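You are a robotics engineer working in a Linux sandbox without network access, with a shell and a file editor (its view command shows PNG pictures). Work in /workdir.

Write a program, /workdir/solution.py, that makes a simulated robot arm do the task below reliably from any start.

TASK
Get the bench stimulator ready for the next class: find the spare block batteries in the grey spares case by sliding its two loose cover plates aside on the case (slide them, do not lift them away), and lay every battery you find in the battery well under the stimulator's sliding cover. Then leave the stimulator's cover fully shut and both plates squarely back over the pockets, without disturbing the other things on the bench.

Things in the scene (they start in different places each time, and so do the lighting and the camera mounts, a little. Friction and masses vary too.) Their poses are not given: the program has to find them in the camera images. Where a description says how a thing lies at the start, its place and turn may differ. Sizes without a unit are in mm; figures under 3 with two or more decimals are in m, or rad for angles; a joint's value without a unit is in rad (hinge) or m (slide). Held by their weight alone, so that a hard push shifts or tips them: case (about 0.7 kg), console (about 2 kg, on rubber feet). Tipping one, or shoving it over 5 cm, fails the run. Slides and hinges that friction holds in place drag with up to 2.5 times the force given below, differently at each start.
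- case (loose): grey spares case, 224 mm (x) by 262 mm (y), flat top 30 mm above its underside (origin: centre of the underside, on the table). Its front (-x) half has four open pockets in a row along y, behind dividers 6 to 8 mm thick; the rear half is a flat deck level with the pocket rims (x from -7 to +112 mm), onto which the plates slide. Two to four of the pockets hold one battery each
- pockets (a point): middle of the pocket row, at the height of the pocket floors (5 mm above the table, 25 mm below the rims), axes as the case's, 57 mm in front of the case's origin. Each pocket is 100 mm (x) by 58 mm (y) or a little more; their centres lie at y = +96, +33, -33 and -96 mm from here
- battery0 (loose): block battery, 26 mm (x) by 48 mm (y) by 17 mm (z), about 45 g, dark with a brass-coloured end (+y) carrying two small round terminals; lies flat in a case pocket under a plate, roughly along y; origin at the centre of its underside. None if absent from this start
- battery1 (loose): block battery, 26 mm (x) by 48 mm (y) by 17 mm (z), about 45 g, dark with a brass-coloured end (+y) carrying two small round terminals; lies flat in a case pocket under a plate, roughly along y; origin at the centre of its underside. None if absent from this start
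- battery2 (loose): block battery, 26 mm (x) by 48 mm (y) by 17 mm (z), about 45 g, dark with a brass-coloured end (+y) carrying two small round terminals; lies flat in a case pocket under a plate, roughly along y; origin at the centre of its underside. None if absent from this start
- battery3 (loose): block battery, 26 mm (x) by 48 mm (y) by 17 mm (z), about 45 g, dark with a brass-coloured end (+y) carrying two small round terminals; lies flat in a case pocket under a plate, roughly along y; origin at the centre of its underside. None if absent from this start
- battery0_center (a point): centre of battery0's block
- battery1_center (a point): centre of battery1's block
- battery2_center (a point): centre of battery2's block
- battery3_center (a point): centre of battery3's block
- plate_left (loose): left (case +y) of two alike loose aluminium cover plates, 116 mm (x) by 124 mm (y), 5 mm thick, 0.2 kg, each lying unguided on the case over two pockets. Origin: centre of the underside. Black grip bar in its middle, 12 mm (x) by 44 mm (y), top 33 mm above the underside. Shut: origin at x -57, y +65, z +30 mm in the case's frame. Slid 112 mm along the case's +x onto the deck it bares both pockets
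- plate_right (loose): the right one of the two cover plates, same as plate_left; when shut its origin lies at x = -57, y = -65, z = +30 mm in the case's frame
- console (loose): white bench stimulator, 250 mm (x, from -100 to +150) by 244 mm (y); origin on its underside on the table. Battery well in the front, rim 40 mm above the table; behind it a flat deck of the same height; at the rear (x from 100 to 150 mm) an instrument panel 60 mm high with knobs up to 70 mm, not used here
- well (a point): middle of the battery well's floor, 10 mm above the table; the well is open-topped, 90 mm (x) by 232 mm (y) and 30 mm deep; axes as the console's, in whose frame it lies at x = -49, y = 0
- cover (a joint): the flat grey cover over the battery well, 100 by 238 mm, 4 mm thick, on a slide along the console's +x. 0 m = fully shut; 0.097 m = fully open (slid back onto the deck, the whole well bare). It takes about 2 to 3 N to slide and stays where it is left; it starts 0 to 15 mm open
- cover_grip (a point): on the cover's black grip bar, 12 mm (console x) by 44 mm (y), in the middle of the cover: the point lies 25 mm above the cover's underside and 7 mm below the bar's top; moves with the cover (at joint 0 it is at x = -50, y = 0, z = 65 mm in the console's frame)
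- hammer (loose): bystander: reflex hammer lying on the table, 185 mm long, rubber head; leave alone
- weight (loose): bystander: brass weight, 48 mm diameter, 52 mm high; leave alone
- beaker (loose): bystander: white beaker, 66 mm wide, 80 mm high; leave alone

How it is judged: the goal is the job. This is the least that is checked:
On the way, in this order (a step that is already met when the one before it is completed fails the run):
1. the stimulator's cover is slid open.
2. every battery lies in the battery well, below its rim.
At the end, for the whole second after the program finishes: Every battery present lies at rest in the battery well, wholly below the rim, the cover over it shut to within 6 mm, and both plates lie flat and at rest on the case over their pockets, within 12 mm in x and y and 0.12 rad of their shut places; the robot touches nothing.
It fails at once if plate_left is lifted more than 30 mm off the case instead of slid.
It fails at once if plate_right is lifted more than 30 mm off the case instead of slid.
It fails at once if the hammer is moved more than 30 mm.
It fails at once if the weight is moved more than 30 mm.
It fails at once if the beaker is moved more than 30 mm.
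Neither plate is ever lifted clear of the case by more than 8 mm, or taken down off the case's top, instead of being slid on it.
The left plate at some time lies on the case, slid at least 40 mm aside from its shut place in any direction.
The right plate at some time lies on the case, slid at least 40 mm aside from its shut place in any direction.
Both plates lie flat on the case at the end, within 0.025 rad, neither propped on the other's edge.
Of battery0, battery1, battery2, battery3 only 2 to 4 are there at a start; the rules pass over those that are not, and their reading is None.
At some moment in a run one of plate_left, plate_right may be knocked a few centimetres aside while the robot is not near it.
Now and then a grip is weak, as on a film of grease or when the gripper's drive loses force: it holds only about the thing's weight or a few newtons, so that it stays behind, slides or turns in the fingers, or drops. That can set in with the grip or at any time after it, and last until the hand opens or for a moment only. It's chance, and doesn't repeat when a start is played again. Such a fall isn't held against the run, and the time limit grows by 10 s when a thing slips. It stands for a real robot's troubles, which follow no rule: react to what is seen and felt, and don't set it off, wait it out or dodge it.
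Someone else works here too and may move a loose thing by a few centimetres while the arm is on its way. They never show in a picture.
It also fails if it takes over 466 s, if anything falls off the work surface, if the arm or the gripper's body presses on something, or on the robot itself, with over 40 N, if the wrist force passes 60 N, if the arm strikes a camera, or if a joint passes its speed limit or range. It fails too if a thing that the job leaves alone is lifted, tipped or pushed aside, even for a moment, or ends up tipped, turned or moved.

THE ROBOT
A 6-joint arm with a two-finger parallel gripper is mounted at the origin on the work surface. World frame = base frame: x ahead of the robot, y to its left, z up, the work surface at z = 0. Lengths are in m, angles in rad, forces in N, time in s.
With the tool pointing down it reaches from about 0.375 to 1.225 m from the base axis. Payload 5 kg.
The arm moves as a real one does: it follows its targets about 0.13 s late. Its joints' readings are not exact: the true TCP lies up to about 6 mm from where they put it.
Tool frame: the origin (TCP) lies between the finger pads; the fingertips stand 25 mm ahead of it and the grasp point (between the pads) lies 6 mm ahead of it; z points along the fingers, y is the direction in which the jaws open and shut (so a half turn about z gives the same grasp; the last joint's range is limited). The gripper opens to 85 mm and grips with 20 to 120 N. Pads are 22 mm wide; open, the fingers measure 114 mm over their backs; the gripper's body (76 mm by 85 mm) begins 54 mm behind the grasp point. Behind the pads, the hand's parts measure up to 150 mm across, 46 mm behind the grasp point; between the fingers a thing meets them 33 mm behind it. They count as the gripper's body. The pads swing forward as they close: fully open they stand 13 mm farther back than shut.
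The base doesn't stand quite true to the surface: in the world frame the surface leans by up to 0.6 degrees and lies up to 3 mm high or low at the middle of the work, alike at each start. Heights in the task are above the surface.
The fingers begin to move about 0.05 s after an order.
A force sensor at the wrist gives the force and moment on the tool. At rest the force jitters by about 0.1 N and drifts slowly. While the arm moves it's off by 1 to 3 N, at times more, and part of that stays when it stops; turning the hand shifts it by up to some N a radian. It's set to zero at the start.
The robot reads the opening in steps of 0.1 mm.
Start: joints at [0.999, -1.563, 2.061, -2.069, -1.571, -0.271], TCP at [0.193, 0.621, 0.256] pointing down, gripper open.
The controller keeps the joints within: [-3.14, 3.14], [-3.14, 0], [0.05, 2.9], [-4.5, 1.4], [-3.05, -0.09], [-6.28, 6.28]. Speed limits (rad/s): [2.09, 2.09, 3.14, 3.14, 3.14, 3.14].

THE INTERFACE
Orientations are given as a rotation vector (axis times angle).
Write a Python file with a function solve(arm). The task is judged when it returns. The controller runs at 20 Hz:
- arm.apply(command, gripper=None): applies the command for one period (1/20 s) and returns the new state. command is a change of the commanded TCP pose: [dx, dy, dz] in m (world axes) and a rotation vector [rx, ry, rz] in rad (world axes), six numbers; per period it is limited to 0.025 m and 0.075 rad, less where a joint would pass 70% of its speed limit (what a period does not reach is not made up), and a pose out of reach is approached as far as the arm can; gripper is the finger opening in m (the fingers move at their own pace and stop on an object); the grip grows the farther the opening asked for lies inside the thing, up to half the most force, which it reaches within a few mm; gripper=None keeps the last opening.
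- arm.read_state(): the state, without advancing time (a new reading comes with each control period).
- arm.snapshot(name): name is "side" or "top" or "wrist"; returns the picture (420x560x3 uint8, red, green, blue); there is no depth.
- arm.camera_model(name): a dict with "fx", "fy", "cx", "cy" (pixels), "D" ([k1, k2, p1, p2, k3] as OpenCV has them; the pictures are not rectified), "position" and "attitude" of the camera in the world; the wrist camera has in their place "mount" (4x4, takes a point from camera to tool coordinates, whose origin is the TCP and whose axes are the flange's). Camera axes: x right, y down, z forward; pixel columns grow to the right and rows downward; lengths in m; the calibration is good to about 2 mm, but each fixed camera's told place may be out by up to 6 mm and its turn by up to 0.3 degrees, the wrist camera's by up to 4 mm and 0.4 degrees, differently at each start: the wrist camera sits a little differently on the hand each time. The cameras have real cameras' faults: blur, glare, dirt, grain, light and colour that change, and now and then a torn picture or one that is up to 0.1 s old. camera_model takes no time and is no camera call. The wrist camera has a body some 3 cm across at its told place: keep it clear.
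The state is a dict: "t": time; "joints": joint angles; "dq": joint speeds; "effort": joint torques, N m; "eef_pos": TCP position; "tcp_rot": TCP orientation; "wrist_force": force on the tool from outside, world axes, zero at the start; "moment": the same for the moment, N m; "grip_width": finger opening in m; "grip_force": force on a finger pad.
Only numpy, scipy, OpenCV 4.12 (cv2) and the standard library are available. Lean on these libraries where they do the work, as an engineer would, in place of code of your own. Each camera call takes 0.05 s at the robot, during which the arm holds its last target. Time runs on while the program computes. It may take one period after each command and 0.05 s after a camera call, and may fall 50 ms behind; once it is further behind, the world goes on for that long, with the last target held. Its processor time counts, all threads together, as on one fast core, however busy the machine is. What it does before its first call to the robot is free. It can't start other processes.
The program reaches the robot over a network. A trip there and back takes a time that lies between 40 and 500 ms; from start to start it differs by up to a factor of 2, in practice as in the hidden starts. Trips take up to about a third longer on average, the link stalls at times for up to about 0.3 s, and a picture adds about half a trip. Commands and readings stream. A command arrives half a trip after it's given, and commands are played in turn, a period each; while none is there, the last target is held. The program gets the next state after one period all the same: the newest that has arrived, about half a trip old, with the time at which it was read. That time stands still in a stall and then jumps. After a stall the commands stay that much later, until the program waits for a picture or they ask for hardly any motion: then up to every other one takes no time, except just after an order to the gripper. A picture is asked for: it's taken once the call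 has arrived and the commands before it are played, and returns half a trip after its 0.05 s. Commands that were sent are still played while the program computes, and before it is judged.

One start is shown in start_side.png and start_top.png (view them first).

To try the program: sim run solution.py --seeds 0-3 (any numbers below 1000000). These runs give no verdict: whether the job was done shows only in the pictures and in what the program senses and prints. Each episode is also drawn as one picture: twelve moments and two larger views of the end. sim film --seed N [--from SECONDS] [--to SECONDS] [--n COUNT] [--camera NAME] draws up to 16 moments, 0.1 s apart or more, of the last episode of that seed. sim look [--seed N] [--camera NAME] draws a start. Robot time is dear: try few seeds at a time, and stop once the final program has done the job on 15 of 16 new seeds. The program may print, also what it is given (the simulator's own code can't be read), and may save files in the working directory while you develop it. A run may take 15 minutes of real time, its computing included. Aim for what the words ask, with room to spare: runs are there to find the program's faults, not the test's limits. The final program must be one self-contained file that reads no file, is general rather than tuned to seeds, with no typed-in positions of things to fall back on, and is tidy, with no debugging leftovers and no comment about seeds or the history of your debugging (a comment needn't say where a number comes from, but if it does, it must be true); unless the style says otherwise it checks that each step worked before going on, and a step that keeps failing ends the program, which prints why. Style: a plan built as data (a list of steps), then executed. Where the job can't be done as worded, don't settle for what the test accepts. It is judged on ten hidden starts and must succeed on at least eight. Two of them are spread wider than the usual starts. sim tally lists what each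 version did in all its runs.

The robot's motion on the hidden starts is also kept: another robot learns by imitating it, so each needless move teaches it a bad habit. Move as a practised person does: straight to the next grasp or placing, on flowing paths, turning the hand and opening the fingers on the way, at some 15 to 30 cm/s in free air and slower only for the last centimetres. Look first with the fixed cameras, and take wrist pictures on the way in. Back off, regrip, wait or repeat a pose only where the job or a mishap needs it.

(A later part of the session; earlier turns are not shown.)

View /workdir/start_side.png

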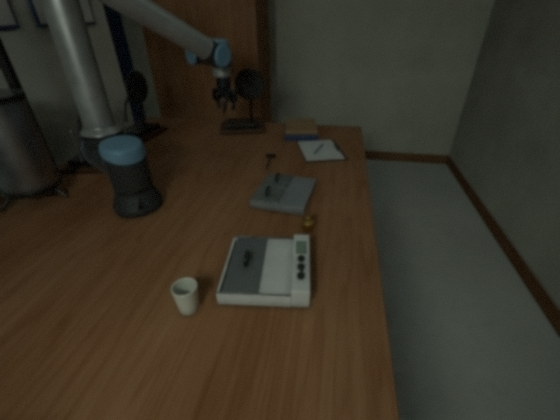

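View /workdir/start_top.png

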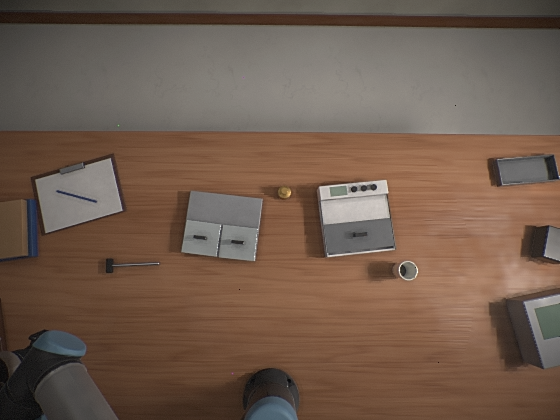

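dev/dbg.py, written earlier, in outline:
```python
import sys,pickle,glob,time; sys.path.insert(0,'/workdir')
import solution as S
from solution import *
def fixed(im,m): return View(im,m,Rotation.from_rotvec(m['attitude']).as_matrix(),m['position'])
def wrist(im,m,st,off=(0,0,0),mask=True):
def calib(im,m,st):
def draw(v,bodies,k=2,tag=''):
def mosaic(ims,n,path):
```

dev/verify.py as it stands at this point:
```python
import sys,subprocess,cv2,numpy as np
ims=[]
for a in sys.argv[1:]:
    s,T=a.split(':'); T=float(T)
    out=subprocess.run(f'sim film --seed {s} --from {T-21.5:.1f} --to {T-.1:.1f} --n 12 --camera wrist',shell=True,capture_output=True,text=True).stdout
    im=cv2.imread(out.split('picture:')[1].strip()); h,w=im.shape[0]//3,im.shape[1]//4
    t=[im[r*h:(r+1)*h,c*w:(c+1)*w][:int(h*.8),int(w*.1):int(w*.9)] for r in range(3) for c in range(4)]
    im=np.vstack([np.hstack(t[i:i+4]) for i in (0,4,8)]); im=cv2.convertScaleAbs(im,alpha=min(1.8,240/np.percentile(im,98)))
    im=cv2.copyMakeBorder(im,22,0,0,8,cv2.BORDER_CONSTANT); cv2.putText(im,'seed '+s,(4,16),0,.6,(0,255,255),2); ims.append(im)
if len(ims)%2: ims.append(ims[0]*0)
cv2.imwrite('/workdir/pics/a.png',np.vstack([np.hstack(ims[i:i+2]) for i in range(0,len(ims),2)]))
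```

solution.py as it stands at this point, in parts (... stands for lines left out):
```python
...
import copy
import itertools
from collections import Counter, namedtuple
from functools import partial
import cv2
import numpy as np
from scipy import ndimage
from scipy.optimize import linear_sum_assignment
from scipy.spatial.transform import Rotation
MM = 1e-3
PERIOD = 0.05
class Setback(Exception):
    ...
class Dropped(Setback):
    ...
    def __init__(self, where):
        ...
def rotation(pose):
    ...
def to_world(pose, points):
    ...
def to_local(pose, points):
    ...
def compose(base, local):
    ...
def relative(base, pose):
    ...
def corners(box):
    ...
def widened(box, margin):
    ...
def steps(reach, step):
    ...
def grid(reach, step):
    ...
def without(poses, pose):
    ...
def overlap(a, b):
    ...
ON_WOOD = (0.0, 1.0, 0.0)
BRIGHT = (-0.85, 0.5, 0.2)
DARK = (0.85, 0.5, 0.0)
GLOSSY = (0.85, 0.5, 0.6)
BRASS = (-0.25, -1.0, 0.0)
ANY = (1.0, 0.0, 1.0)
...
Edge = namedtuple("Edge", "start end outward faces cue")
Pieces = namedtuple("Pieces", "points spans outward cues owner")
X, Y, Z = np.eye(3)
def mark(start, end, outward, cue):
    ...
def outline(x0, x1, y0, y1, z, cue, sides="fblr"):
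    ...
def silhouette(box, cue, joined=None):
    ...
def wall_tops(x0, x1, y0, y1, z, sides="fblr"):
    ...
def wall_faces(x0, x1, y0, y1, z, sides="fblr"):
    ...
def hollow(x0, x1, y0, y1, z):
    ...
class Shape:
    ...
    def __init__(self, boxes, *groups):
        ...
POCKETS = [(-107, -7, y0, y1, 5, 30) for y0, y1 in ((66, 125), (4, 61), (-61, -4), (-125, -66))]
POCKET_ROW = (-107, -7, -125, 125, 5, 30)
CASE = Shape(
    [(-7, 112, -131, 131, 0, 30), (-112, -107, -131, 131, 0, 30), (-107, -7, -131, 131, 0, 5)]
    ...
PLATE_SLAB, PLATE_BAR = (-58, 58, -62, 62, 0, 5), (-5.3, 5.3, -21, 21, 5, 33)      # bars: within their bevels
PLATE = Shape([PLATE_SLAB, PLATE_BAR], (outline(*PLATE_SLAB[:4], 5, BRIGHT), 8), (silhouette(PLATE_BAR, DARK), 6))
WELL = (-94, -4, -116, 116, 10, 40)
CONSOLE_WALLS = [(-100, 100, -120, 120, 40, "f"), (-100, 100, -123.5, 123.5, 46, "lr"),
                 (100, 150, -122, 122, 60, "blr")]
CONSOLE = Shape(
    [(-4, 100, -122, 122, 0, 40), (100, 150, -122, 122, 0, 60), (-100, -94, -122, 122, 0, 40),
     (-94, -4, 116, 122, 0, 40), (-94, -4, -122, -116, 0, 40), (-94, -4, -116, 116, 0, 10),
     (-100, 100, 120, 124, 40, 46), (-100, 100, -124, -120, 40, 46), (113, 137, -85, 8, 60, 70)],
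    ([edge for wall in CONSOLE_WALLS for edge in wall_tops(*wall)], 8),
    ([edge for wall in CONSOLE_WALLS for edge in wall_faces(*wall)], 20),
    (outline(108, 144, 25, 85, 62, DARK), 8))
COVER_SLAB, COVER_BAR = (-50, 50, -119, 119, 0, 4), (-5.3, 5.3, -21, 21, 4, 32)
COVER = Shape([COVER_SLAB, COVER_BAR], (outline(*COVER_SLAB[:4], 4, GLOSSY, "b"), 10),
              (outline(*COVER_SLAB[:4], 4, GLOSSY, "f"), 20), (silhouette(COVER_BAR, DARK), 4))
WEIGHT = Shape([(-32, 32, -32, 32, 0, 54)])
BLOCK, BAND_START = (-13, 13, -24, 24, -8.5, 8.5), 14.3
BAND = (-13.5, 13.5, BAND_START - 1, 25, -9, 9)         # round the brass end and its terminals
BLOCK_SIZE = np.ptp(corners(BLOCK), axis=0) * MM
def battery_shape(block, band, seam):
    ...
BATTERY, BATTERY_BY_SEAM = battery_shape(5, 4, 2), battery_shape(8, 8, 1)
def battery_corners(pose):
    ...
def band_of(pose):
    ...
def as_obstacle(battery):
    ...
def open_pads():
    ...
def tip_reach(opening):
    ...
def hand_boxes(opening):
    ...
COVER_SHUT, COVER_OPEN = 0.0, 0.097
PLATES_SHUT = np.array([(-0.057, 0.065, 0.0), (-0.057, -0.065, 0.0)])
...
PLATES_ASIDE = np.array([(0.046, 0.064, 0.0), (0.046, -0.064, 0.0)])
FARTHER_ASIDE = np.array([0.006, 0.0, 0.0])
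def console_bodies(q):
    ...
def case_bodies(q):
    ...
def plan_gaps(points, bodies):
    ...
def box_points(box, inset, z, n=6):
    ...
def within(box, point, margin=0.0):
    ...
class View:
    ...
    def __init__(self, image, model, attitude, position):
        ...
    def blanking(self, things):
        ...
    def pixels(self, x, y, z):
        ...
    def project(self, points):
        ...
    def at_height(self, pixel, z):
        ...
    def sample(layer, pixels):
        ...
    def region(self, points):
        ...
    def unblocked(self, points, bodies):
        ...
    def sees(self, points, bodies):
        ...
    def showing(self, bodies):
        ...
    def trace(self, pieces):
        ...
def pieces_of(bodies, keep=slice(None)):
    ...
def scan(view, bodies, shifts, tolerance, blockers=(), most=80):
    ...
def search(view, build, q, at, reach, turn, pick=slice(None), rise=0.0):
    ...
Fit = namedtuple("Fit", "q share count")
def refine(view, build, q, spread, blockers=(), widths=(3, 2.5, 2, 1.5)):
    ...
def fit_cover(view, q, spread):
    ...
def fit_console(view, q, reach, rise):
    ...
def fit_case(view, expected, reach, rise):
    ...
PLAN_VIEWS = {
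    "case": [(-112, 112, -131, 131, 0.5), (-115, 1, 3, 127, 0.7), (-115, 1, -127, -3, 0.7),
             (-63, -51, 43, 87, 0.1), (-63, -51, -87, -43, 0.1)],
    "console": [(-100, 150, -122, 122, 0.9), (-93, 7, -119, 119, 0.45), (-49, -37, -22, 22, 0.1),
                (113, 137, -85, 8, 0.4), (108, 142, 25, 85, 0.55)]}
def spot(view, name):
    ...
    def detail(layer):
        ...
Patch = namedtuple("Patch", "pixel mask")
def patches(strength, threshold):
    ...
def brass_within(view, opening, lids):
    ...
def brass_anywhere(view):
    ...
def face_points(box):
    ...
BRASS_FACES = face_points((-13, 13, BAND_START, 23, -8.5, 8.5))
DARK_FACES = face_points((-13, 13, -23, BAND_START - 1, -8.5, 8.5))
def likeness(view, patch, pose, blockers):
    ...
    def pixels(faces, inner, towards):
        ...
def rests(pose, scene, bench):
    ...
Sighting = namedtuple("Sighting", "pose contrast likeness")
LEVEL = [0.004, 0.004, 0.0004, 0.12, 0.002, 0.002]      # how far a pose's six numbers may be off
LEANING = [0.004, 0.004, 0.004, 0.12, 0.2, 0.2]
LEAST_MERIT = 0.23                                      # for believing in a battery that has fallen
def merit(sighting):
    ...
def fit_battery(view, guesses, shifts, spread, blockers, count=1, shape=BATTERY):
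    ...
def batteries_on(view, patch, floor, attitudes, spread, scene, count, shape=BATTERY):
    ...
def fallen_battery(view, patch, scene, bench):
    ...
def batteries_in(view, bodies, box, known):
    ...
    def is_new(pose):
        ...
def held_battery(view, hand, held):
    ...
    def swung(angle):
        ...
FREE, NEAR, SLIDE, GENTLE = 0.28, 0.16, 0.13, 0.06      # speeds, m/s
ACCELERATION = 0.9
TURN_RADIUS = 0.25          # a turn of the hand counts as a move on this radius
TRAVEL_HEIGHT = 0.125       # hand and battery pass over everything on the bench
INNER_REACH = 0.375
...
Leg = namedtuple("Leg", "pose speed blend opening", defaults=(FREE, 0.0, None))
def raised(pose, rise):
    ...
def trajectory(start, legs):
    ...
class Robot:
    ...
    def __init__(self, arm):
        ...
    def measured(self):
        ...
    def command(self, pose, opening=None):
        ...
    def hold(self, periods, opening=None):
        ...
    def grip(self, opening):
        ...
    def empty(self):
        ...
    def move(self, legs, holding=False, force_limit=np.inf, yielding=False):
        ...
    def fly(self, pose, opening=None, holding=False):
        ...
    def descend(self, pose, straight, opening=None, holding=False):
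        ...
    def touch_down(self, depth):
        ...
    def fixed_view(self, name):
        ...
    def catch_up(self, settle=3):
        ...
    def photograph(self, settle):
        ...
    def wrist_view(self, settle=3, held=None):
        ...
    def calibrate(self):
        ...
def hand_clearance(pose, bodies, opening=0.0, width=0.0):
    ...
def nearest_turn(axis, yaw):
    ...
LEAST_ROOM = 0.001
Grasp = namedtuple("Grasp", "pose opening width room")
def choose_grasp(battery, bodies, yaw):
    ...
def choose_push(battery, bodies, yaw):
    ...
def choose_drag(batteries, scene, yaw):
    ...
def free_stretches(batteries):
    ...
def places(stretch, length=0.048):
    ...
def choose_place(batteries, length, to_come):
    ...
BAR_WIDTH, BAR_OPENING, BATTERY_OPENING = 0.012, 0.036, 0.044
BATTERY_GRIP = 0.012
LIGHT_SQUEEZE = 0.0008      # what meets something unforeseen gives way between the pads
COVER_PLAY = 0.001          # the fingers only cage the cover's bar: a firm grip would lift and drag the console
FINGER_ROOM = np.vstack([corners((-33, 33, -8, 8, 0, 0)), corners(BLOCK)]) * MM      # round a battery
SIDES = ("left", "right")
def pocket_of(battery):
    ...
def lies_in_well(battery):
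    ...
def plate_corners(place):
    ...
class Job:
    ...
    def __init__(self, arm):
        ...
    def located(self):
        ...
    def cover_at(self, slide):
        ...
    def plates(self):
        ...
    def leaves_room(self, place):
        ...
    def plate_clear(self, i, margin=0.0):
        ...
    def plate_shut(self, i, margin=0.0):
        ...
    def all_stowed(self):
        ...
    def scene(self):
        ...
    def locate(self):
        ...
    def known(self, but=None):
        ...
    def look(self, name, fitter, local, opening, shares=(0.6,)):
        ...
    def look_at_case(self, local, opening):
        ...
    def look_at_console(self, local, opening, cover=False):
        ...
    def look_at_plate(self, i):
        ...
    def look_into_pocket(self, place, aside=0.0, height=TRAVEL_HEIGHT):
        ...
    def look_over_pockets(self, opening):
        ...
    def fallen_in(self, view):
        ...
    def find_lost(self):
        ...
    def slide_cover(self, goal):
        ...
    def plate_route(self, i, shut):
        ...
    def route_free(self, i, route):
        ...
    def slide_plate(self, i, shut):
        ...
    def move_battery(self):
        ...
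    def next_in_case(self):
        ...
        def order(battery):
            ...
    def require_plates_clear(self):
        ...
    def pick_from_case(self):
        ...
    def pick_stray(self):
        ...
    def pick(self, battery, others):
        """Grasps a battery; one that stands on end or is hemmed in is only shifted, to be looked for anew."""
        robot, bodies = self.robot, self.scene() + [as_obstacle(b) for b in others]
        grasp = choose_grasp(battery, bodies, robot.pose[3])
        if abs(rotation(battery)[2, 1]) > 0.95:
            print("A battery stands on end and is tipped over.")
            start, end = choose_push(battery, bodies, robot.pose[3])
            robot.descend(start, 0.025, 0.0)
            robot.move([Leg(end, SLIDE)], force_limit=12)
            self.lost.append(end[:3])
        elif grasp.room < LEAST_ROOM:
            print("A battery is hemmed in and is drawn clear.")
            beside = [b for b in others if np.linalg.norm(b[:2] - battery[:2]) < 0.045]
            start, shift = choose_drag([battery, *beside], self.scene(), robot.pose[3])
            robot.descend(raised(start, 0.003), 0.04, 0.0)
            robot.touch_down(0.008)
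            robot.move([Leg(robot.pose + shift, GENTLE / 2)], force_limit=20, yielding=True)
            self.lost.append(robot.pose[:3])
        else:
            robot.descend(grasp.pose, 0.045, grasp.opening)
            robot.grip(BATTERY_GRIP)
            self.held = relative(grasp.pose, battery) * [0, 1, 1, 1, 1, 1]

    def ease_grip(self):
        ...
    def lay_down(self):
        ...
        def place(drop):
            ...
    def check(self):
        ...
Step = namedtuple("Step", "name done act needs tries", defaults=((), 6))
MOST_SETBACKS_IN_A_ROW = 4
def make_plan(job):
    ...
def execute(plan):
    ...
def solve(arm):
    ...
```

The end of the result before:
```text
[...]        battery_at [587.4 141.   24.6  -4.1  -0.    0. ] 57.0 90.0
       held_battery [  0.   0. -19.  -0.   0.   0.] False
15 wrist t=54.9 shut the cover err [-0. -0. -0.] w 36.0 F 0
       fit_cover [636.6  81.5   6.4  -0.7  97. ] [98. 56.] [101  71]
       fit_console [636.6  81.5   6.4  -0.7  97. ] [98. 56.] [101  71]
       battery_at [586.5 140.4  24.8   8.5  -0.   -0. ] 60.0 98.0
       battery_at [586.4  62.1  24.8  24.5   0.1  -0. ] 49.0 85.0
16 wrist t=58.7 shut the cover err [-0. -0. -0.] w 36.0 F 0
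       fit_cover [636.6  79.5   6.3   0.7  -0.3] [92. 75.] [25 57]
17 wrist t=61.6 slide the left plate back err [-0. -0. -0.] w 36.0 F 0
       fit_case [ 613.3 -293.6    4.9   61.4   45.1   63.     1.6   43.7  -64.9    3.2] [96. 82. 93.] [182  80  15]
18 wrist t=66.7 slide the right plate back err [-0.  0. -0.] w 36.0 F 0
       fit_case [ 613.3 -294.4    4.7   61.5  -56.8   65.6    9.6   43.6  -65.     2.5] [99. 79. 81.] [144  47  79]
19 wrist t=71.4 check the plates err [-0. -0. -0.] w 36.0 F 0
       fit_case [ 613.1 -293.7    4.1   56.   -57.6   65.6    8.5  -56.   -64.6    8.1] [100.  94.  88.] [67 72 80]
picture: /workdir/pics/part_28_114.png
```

```bash
cd /workdir && cat > dev/t32.py <<'E'
import sys,os; sys.path.insert(0,'/workdir/dev')
from dbg import *
rows=[]
for f in sorted(glob.glob('/workdir/data/r_*.pkl'),key=os.path.getmtime)+['/workdir/data/old/r_4565189_new.pkl']:
    try: L=load(f)['log']
    except Exception: continue
    for k,(c,g,s) in enumerate(L):
        if g is not None and g<0.021 and s['grip_width']>0.03:
            S=[x[2] for x in L[k:k+24]]
            j=next((i for i,x in enumerate(S) if x['grip_force']>45),None)
            if j is None or j<2: continue
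            t=np.array([x['t'] for x in S]); z=np.array([x['eef_pos'][2] for x in S])*1e3; w=np.array([x['grip_width'] for x in S])*1e3
            i=next(i for i in range(len(S)) if w[i]<S[0]['grip_width']*1e3-0.5 and w[i]<34.5)
            F=np.array([x['wrist_force'][2] for x in S[j:j+5]])
            rows.append((f[-11:-4],t[j],np.interp(t[j]-0.15,t,z)-z[j-1:j+4].min(),np.median(F[:3]),F.max()))
rows.sort(key=lambda r:r[2])
for r in rows: print('%s t %.1f  above final 0.15 s before firm %.1f  Fz med %.1f max %.1f'%r)
E
python3 dev/t32.py
```

```text
Traceback (most recent call last):
  File "/workdir/dev/t32.py", line 13, in <module>
    i=next(i for i in range(len(S)) if w[i]<S[0]['grip_width']*1e3-0.5 and w[i]<34.5)
StopIteration
```

```bash
cd /workdir && sed -i '/i=next(i for i in range/d' dev/t32.py && python3 dev/t32.py
```

```text
4556312 t 59.9  above final 0.15 s before firm 0.0  Fz med 4.2 max 4.2
4332175 t 65.8  above final 0.15 s before firm 0.0  Fz med 6.7 max 9.4
4564713 t 25.6  above final 0.15 s before firm 0.0  Fz med 1.8 max 4.0
4314111 t 132.6  above final 0.15 s before firm 0.0  Fz med 6.0 max 6.0
4453246 t 71.8  above final 0.15 s before firm 0.0  Fz med 5.6 max 5.7
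4211540 t 44.3  above final 0.15 s before firm 0.0  Fz med 7.1 max 7.2
4556312 t 37.6  above final 0.15 s before firm 0.0  Fz med 4.4 max 4.4
4513760 t 33.4  above final 0.15 s before firm 0.1  Fz med 5.7 max 5.7
4513760 t 33.4  above final 0.15 s before firm 0.1  Fz med 5.7 max 5.7
4539531 t 23.6  above final 0.15 s before firm 0.1  Fz med 4.2 max 5.2
4556312 t 49.1  above final 0.15 s before firm 0.1  Fz med 4.6 max 10.7
4561944 t 25.4  above final 0.15 s before firm 0.2  Fz med 5.6 max 7.4
4332175 t 24.3  above final 0.15 s before firm 0.2  Fz med 9.1 max 9.2
4508236 t 52.5  above final 0.15 s before firm 0.2  Fz med 4.2 max 6.1
4314111 t 98.2  above final 0.15 s before firm 0.2  Fz med 7.2 max 7.2
4314111 t 32.8  above final 0.15 s before firm 0.2  Fz med 5.5 max 5.5
4392581 t 26.3  above final 0.15 s before firm 0.2  Fz med 4.7 max 4.8
4211540 t 26.5  above final 0.15 s before firm 0.2  Fz med 10.6 max 10.7
4314111 t 124.0  above final 0.15 s before firm 0.2  Fz med 4.0 max 4.2
4565189 t 49.0  above final 0.15 s before firm 0.2  Fz med 4.2 max 4.4
4306010 t 24.6  above final 0.15 s before firm 0.3  Fz med 9.0 max 11.0
4314111 t 47.0  above final 0.15 s before firm 0.3  Fz med 5.5 max 5.6
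4332175 t 57.9  above final 0.15 s before firm 0.3  Fz med 4.9 max 5.1
4314111 t 77.5  above final 0.15 s before firm 0.3  Fz med 6.4 max 6.7
4556312 t 66.8  above final 0.15 s before firm 0.3  Fz med 4.1 max 4.6
4539531 t 31.9  above final 0.15 s before firm 0.3  Fz med 5.8 max 6.7
4565189 t 26.5  above final 0.15 s before firm 0.3  Fz med 4.2 max 4.2
4508236 t 33.6  above final 0.15 s before firm 0.4  Fz med 4.5 max 4.8
4453246 t 93.8  above final 0.15 s before firm 0.4  Fz med 14.6 max 14.6
4272203 t 33.5  above final 0.15 s before firm 0.4  Fz med 3.7 max 6.2
4561944 t 33.3  above final 0.15 s before firm 0.4  Fz med 6.3 max 15.5
4306010 t 34.0  above final 0.15 s before firm 0.4  Fz med 8.3 max 9.9
4513760 t 46.6  above final 0.15 s before firm 0.5  Fz med 5.0 max 5.5
4508236 t 25.3  above final 0.15 s before firm 0.5  Fz med 4.2 max 4.4
4416858 t 24.1  above final 0.15 s before firm 0.5  Fz med 4.7 max 5.3
4272203 t 25.2  above final 0.15 s before firm 0.5  Fz med 5.9 max 29.2
4332175 t 48.7  above final 0.15 s before firm 0.5  Fz med 10.0 max 10.8
4416858 t 33.6  above final 0.15 s before firm 0.5  Fz med 6.0 max 9.4
4272203 t 42.6  above final 0.15 s before firm 0.5  Fz med 6.5 max 7.3
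4564713 t 34.7  above final 0.15 s before firm 0.5  Fz med 11.3 max 12.3
4564713 t 42.9  above final 0.15 s before firm 0.6  Fz med 7.9 max 11.5
4272203 t 52.6  above final 0.15 s before firm 0.7  Fz med 7.9 max 8.6
4513760 t 58.6  above final 0.15 s before firm 0.7  Fz med 27.3 max 27.3
4453246 t 48.1  above final 0.15 s before firm 0.7  Fz med 10.2 max 10.3
4561944 t 51.8  above final 0.15 s before firm 0.7  Fz med 7.7 max 8.2
4332175 t 30.6  above final 0.15 s before firm 0.8  Fz med 9.5 max 9.5
4332175 t 38.4  above final 0.15 s before firm 0.9  Fz med 8.0 max 8.6
4453246 t 28.7  above final 0.15 s before firm 0.9  Fz med 6.8 max 10.6
4565189 t 36.6  above final 0.15 s before firm 1.0  Fz med 6.9 max 7.1
4565189 t 42.8  above final 0.15 s before firm 1.0  Fz med 7.5 max 7.9
4392581 t 38.0  above final 0.15 s before firm 1.1  Fz med 16.8 max 17.5
4306010 t 42.9  above final 0.15 s before firm 1.1  Fz med 9.2 max 10.1
4508236 t 44.5  above final 0.15 s before firm 1.1  Fz med 5.1 max 6.2
4561944 t 42.4  above final 0.15 s before firm 1.2  Fz med 9.4 max 9.4
4306010 t 52.1  above final 0.15 s before firm 1.3  Fz med 9.9 max 12.9
4211540 t 56.5  above final 0.15 s before firm 1.3  Fz med 11.5 max 12.0
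4392581 t 46.4  above final 0.15 s before firm 1.3  Fz med 8.2 max 8.2
189_new t 36.5  above final 0.15 s before firm 1.7  Fz med 8.7 max 9.3
189_new t 26.4  above final 0.15 s before firm 2.2  Fz med 4.9 max 5.2
```

```bash
cd /workdir && python3 - <<'E'
s=open('solution.py').read()
old='''            robot.descend(grasp.pose, 0.045, grasp.opening)
            robot.grip(BATTERY_GRIP)
'''
new='''            robot.descend(grasp.pose, 0.045, grasp.opening)
            robot.hold(2)       # a firm grip on the way down would press the battery on the floor
            robot.grip(BATTERY_GRIP)
'''
assert old in s
open('solution.py','w').write(s.replace(old,new))
E
md5sum solution.py; sim run solution.py --seeds 116-119
```

```text
bef0ee5d225570ab44308fb64b848f92  solution.py
seed 116: ran (55.39 s, 2.58 s of it while the program computed)
  peaks (forces smoothed over 0.04 s; joint_speed as a share of its limit): {'wrist_N': 9.21, 'joint_speed': 0.36}
  printed:
    Done: 2 batteries in the well, the cover and both plates shut.
seed 117: ran (65.16 s, 2.8 s of it while the program computed)
  peaks (forces smoothed over 0.04 s; joint_speed as a share of its limit): {'wrist_N': 10.83, 'joint_speed': 0.32}; upsets: ['console was moved 29 mm at 4.7 s', 'plate_left knocked at 53.5 s']
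  printed:
    Done: 2 batteries in the well, the cover and both plates shut.
seed 118: ran (80.83 s, 3.42 s of it while the program computed)
  peaks (forces smoothed over 0.04 s; joint_speed as a share of its limit): {'wrist_N': 22.52, 'joint_speed': 0.3}; upsets: ['console was moved 15 mm at 3.1 s', 'plate_left knocked at 22.8 s']
  printed:
    Setback in 'lay the batteries in the well': a plate is in the way.
    Done: 3 batteries in the well, the cover and both plates shut.
seed 119: ran (61.43 s, 2.62 s of it while the program computed)
  peaks (forces smoothed over 0.04 s; joint_speed as a share of its limit): {'wrist_N': 8.12, 'joint_speed': 0.31}; upsets: ['console was moved 27 mm at 4.8 s', 'plate_right knocked at 38.2 s']
  printed:
    Done: 2 batteries in the well, the cover and both plates shut.
seed 116 drawn, picture: /workdir/pics/film_66_116.png
seed 117 drawn, picture: /workdir/pics/film_66_117.png
seed 118 drawn, picture: /workdir/pics/film_66_118.png
seed 119 drawn, picture: /workdir/pics/film_66_119.png
4 run
```

```bash
cd /workdir && python3 dev/verify.py 116:55.3 117:65.1 118:80.8 119:61.4
```

View /workdir/pics/a.png

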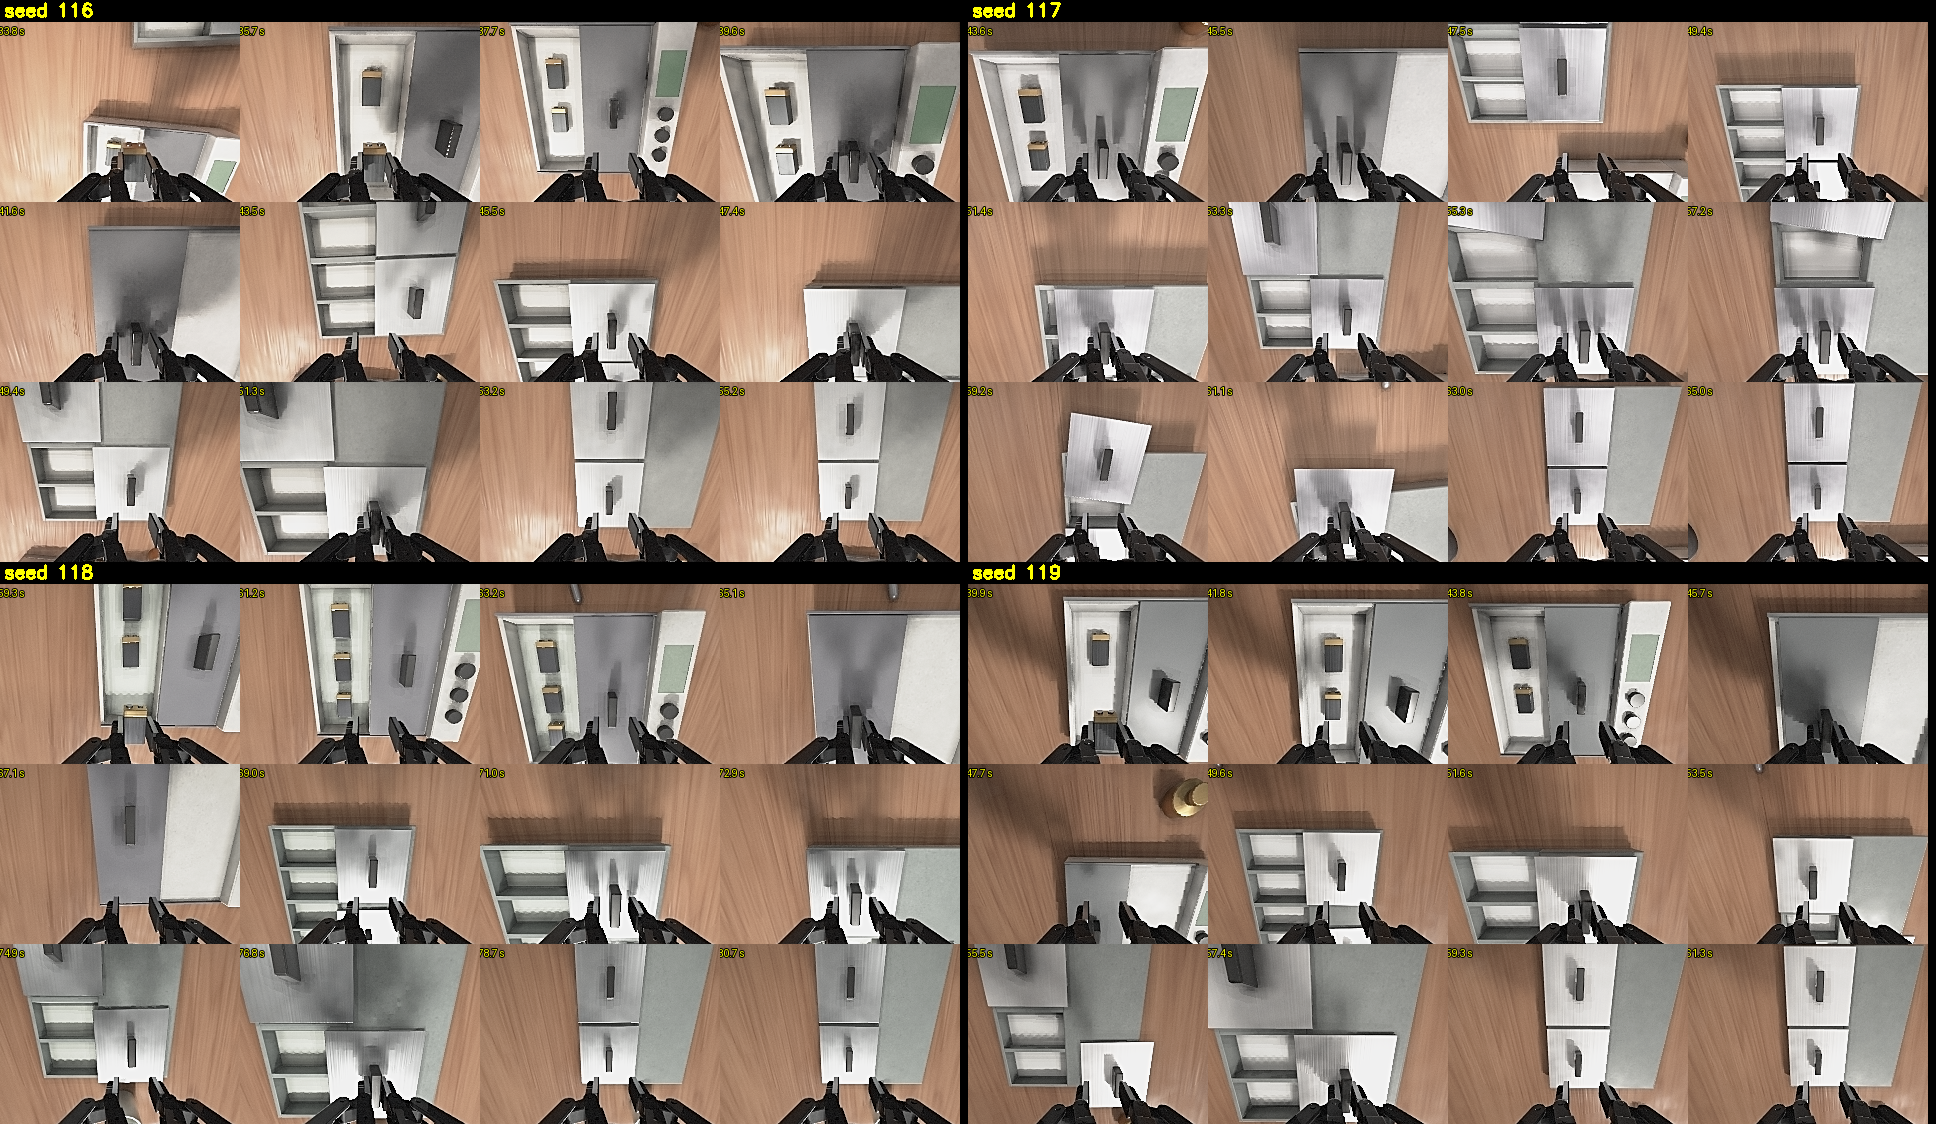

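```bash
cd /workdir && cat > dev/batch.sh <<'E'
cd /workdir; sim run solution.py --seeds $1 | tee dev/last.txt | grep -v drawn
python3 dev/verify.py $(sed -n 's/^seed \([0-9]*\): ran (\([0-9.]*\) s.*/\1:\2/p' dev/last.txt)
E
bash dev/batch.sh 120-123
```

View /workdir/pics/a.png

```text
seed 120: stopped at 84.11 s: the force at the wrist passed 60 N (84.11 s, 14.92 s of it while the program computed)
  peaks (forces smoothed over 0.04 s; joint_speed as a share of its limit): {'wrist_N': 60.48, 'joint_speed': 0.37}
seed 121: ran (87.28 s, 7.21 s of it while the program computed)
  peaks (forces smoothed over 0.04 s; joint_speed as a share of its limit): {'wrist_N': 8.71, 'joint_speed': 0.33}; upsets: ['console was moved 15 mm at 4.6 s', 'plate_left knocked at 59.7 s']
  printed:
    Setback in 'slide the left plate back': the left plate is not to be seen lying on the case.
    Setback in 'slide the left plate back': the left plate is not to be seen lying on the case.
    Setback in 'slide the left plate back': the left plate is not to be seen lying on the case.
    Setback in 'slide the left plate back': the left plate is not to be seen lying on the case.
    Stopped: could not slide the left plate back: the left plate is not to be seen lying on the case.
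seed 122: ran (72.14 s, 3.51 s of it while the program computed)
  peaks (forces smoothed over 0.04 s; joint_speed as a share of its limit): {'wrist_N': 9.47, 'joint_speed': 0.36}; upsets: ['console was moved 25 mm at 4.6 s', 'plate_right knocked at 37.4 s']
  printed:
    Done: 3 batteries in the well, the cover and both plates shut.
seed 123: ran (56.63 s, 2.67 s of it while the program computed)
  peaks (forces smoothed over 0.04 s; joint_speed as a share of its limit): {'wrist_N': 9.32, 'joint_speed': 0.31}; upsets: ['console was moved 18 mm at 2.7 s']
  printed:
    Done: 2 batteries in the well, the cover and both plates shut.
4 run
```

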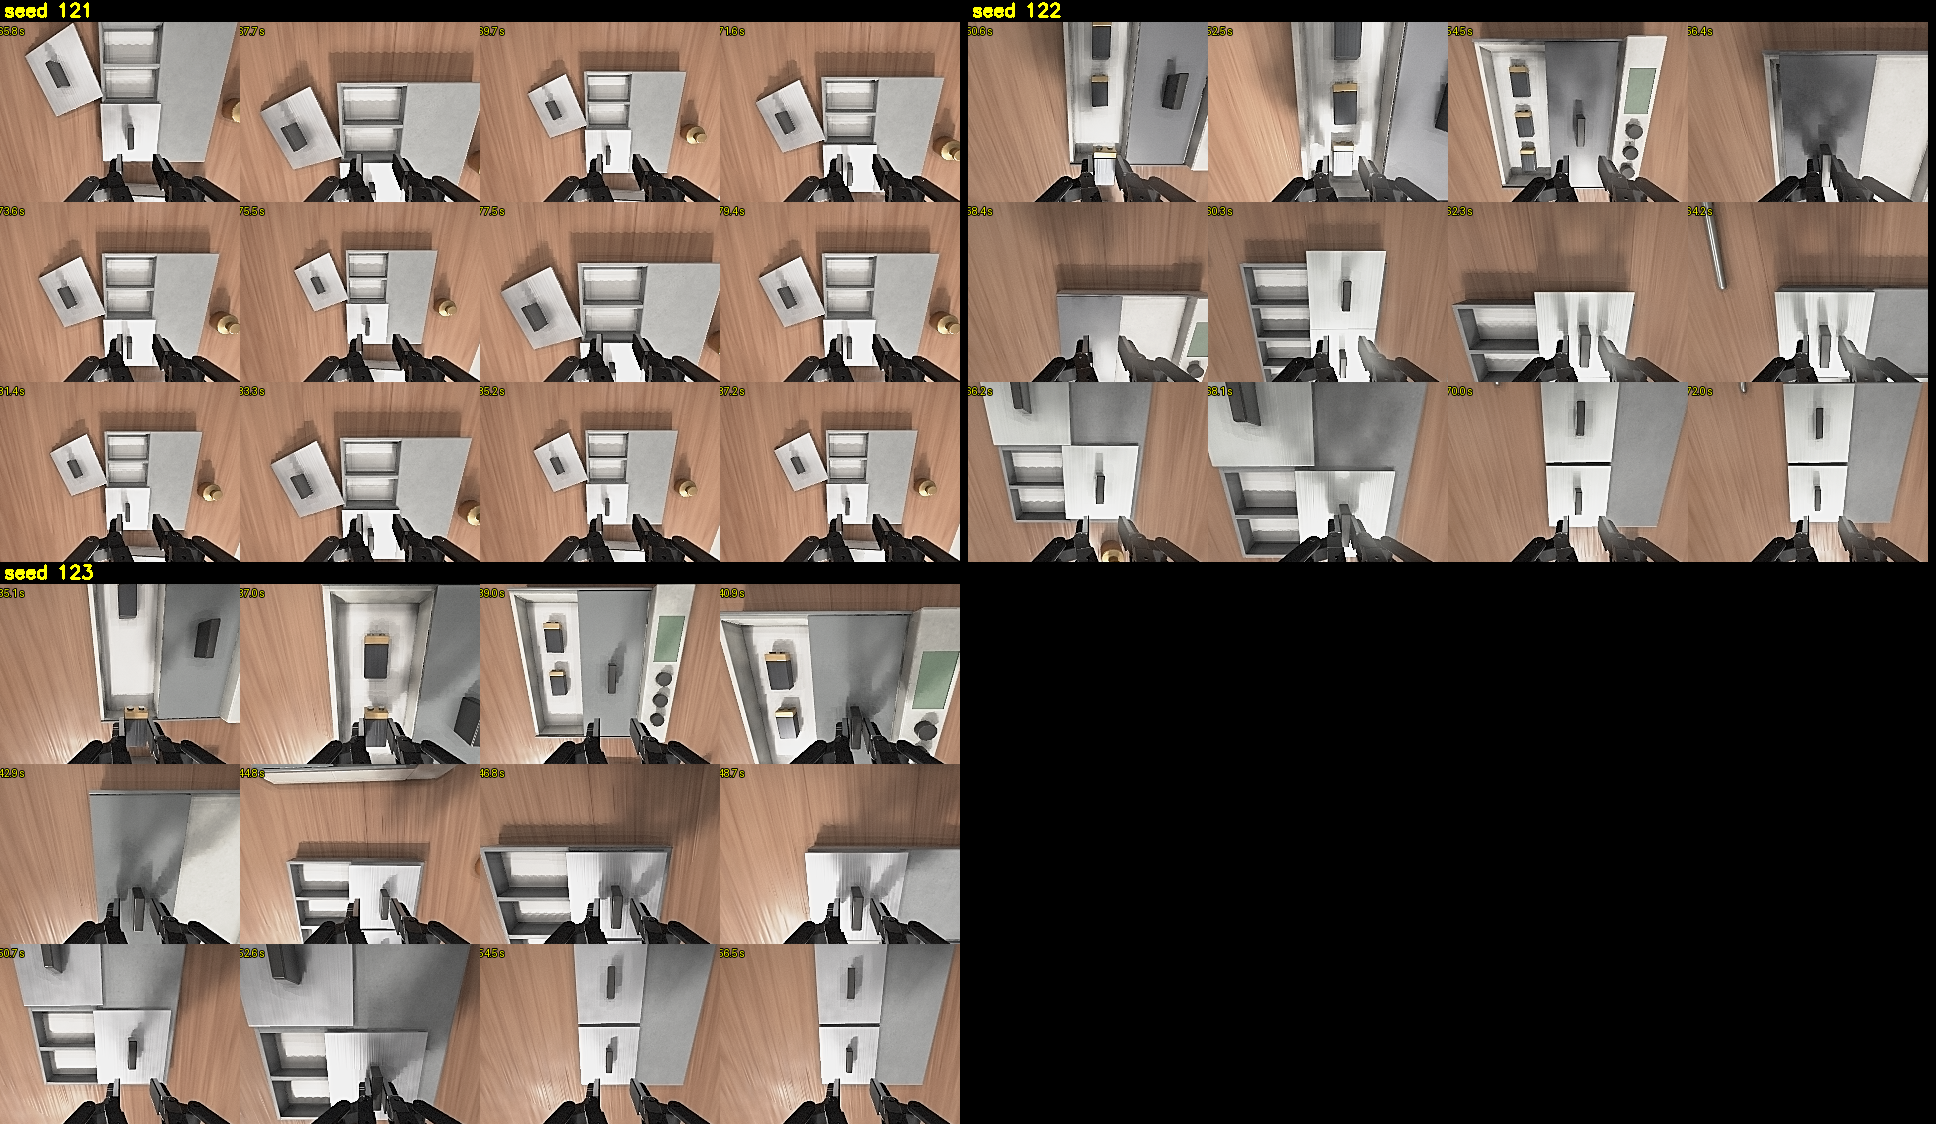

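```bash
cd /workdir && cat dev/last.txt | tail -6; sim film --seed 120 --from 22 --to 84 --n 16 --camera wrist; sim film --seed 120 --from 76 --to 84.1 --n 16 --camera wrist
```

```text
    Done: 2 batteries in the well, the cover and both plates shut.
seed 120 drawn, picture: /workdir/pics/film_70_120.png
seed 121 drawn, picture: /workdir/pics/film_70_121.png
seed 122 drawn, picture: /workdir/pics/film_70_122.png
seed 123 drawn, picture: /workdir/pics/film_70_123.png
4 run
picture: /workdir/pics/part_36_120.png
picture: /workdir/pics/part_37_120.png
```

View /workdir/pics/part_36_120.png

View /workdir/pics/part_37_120.png

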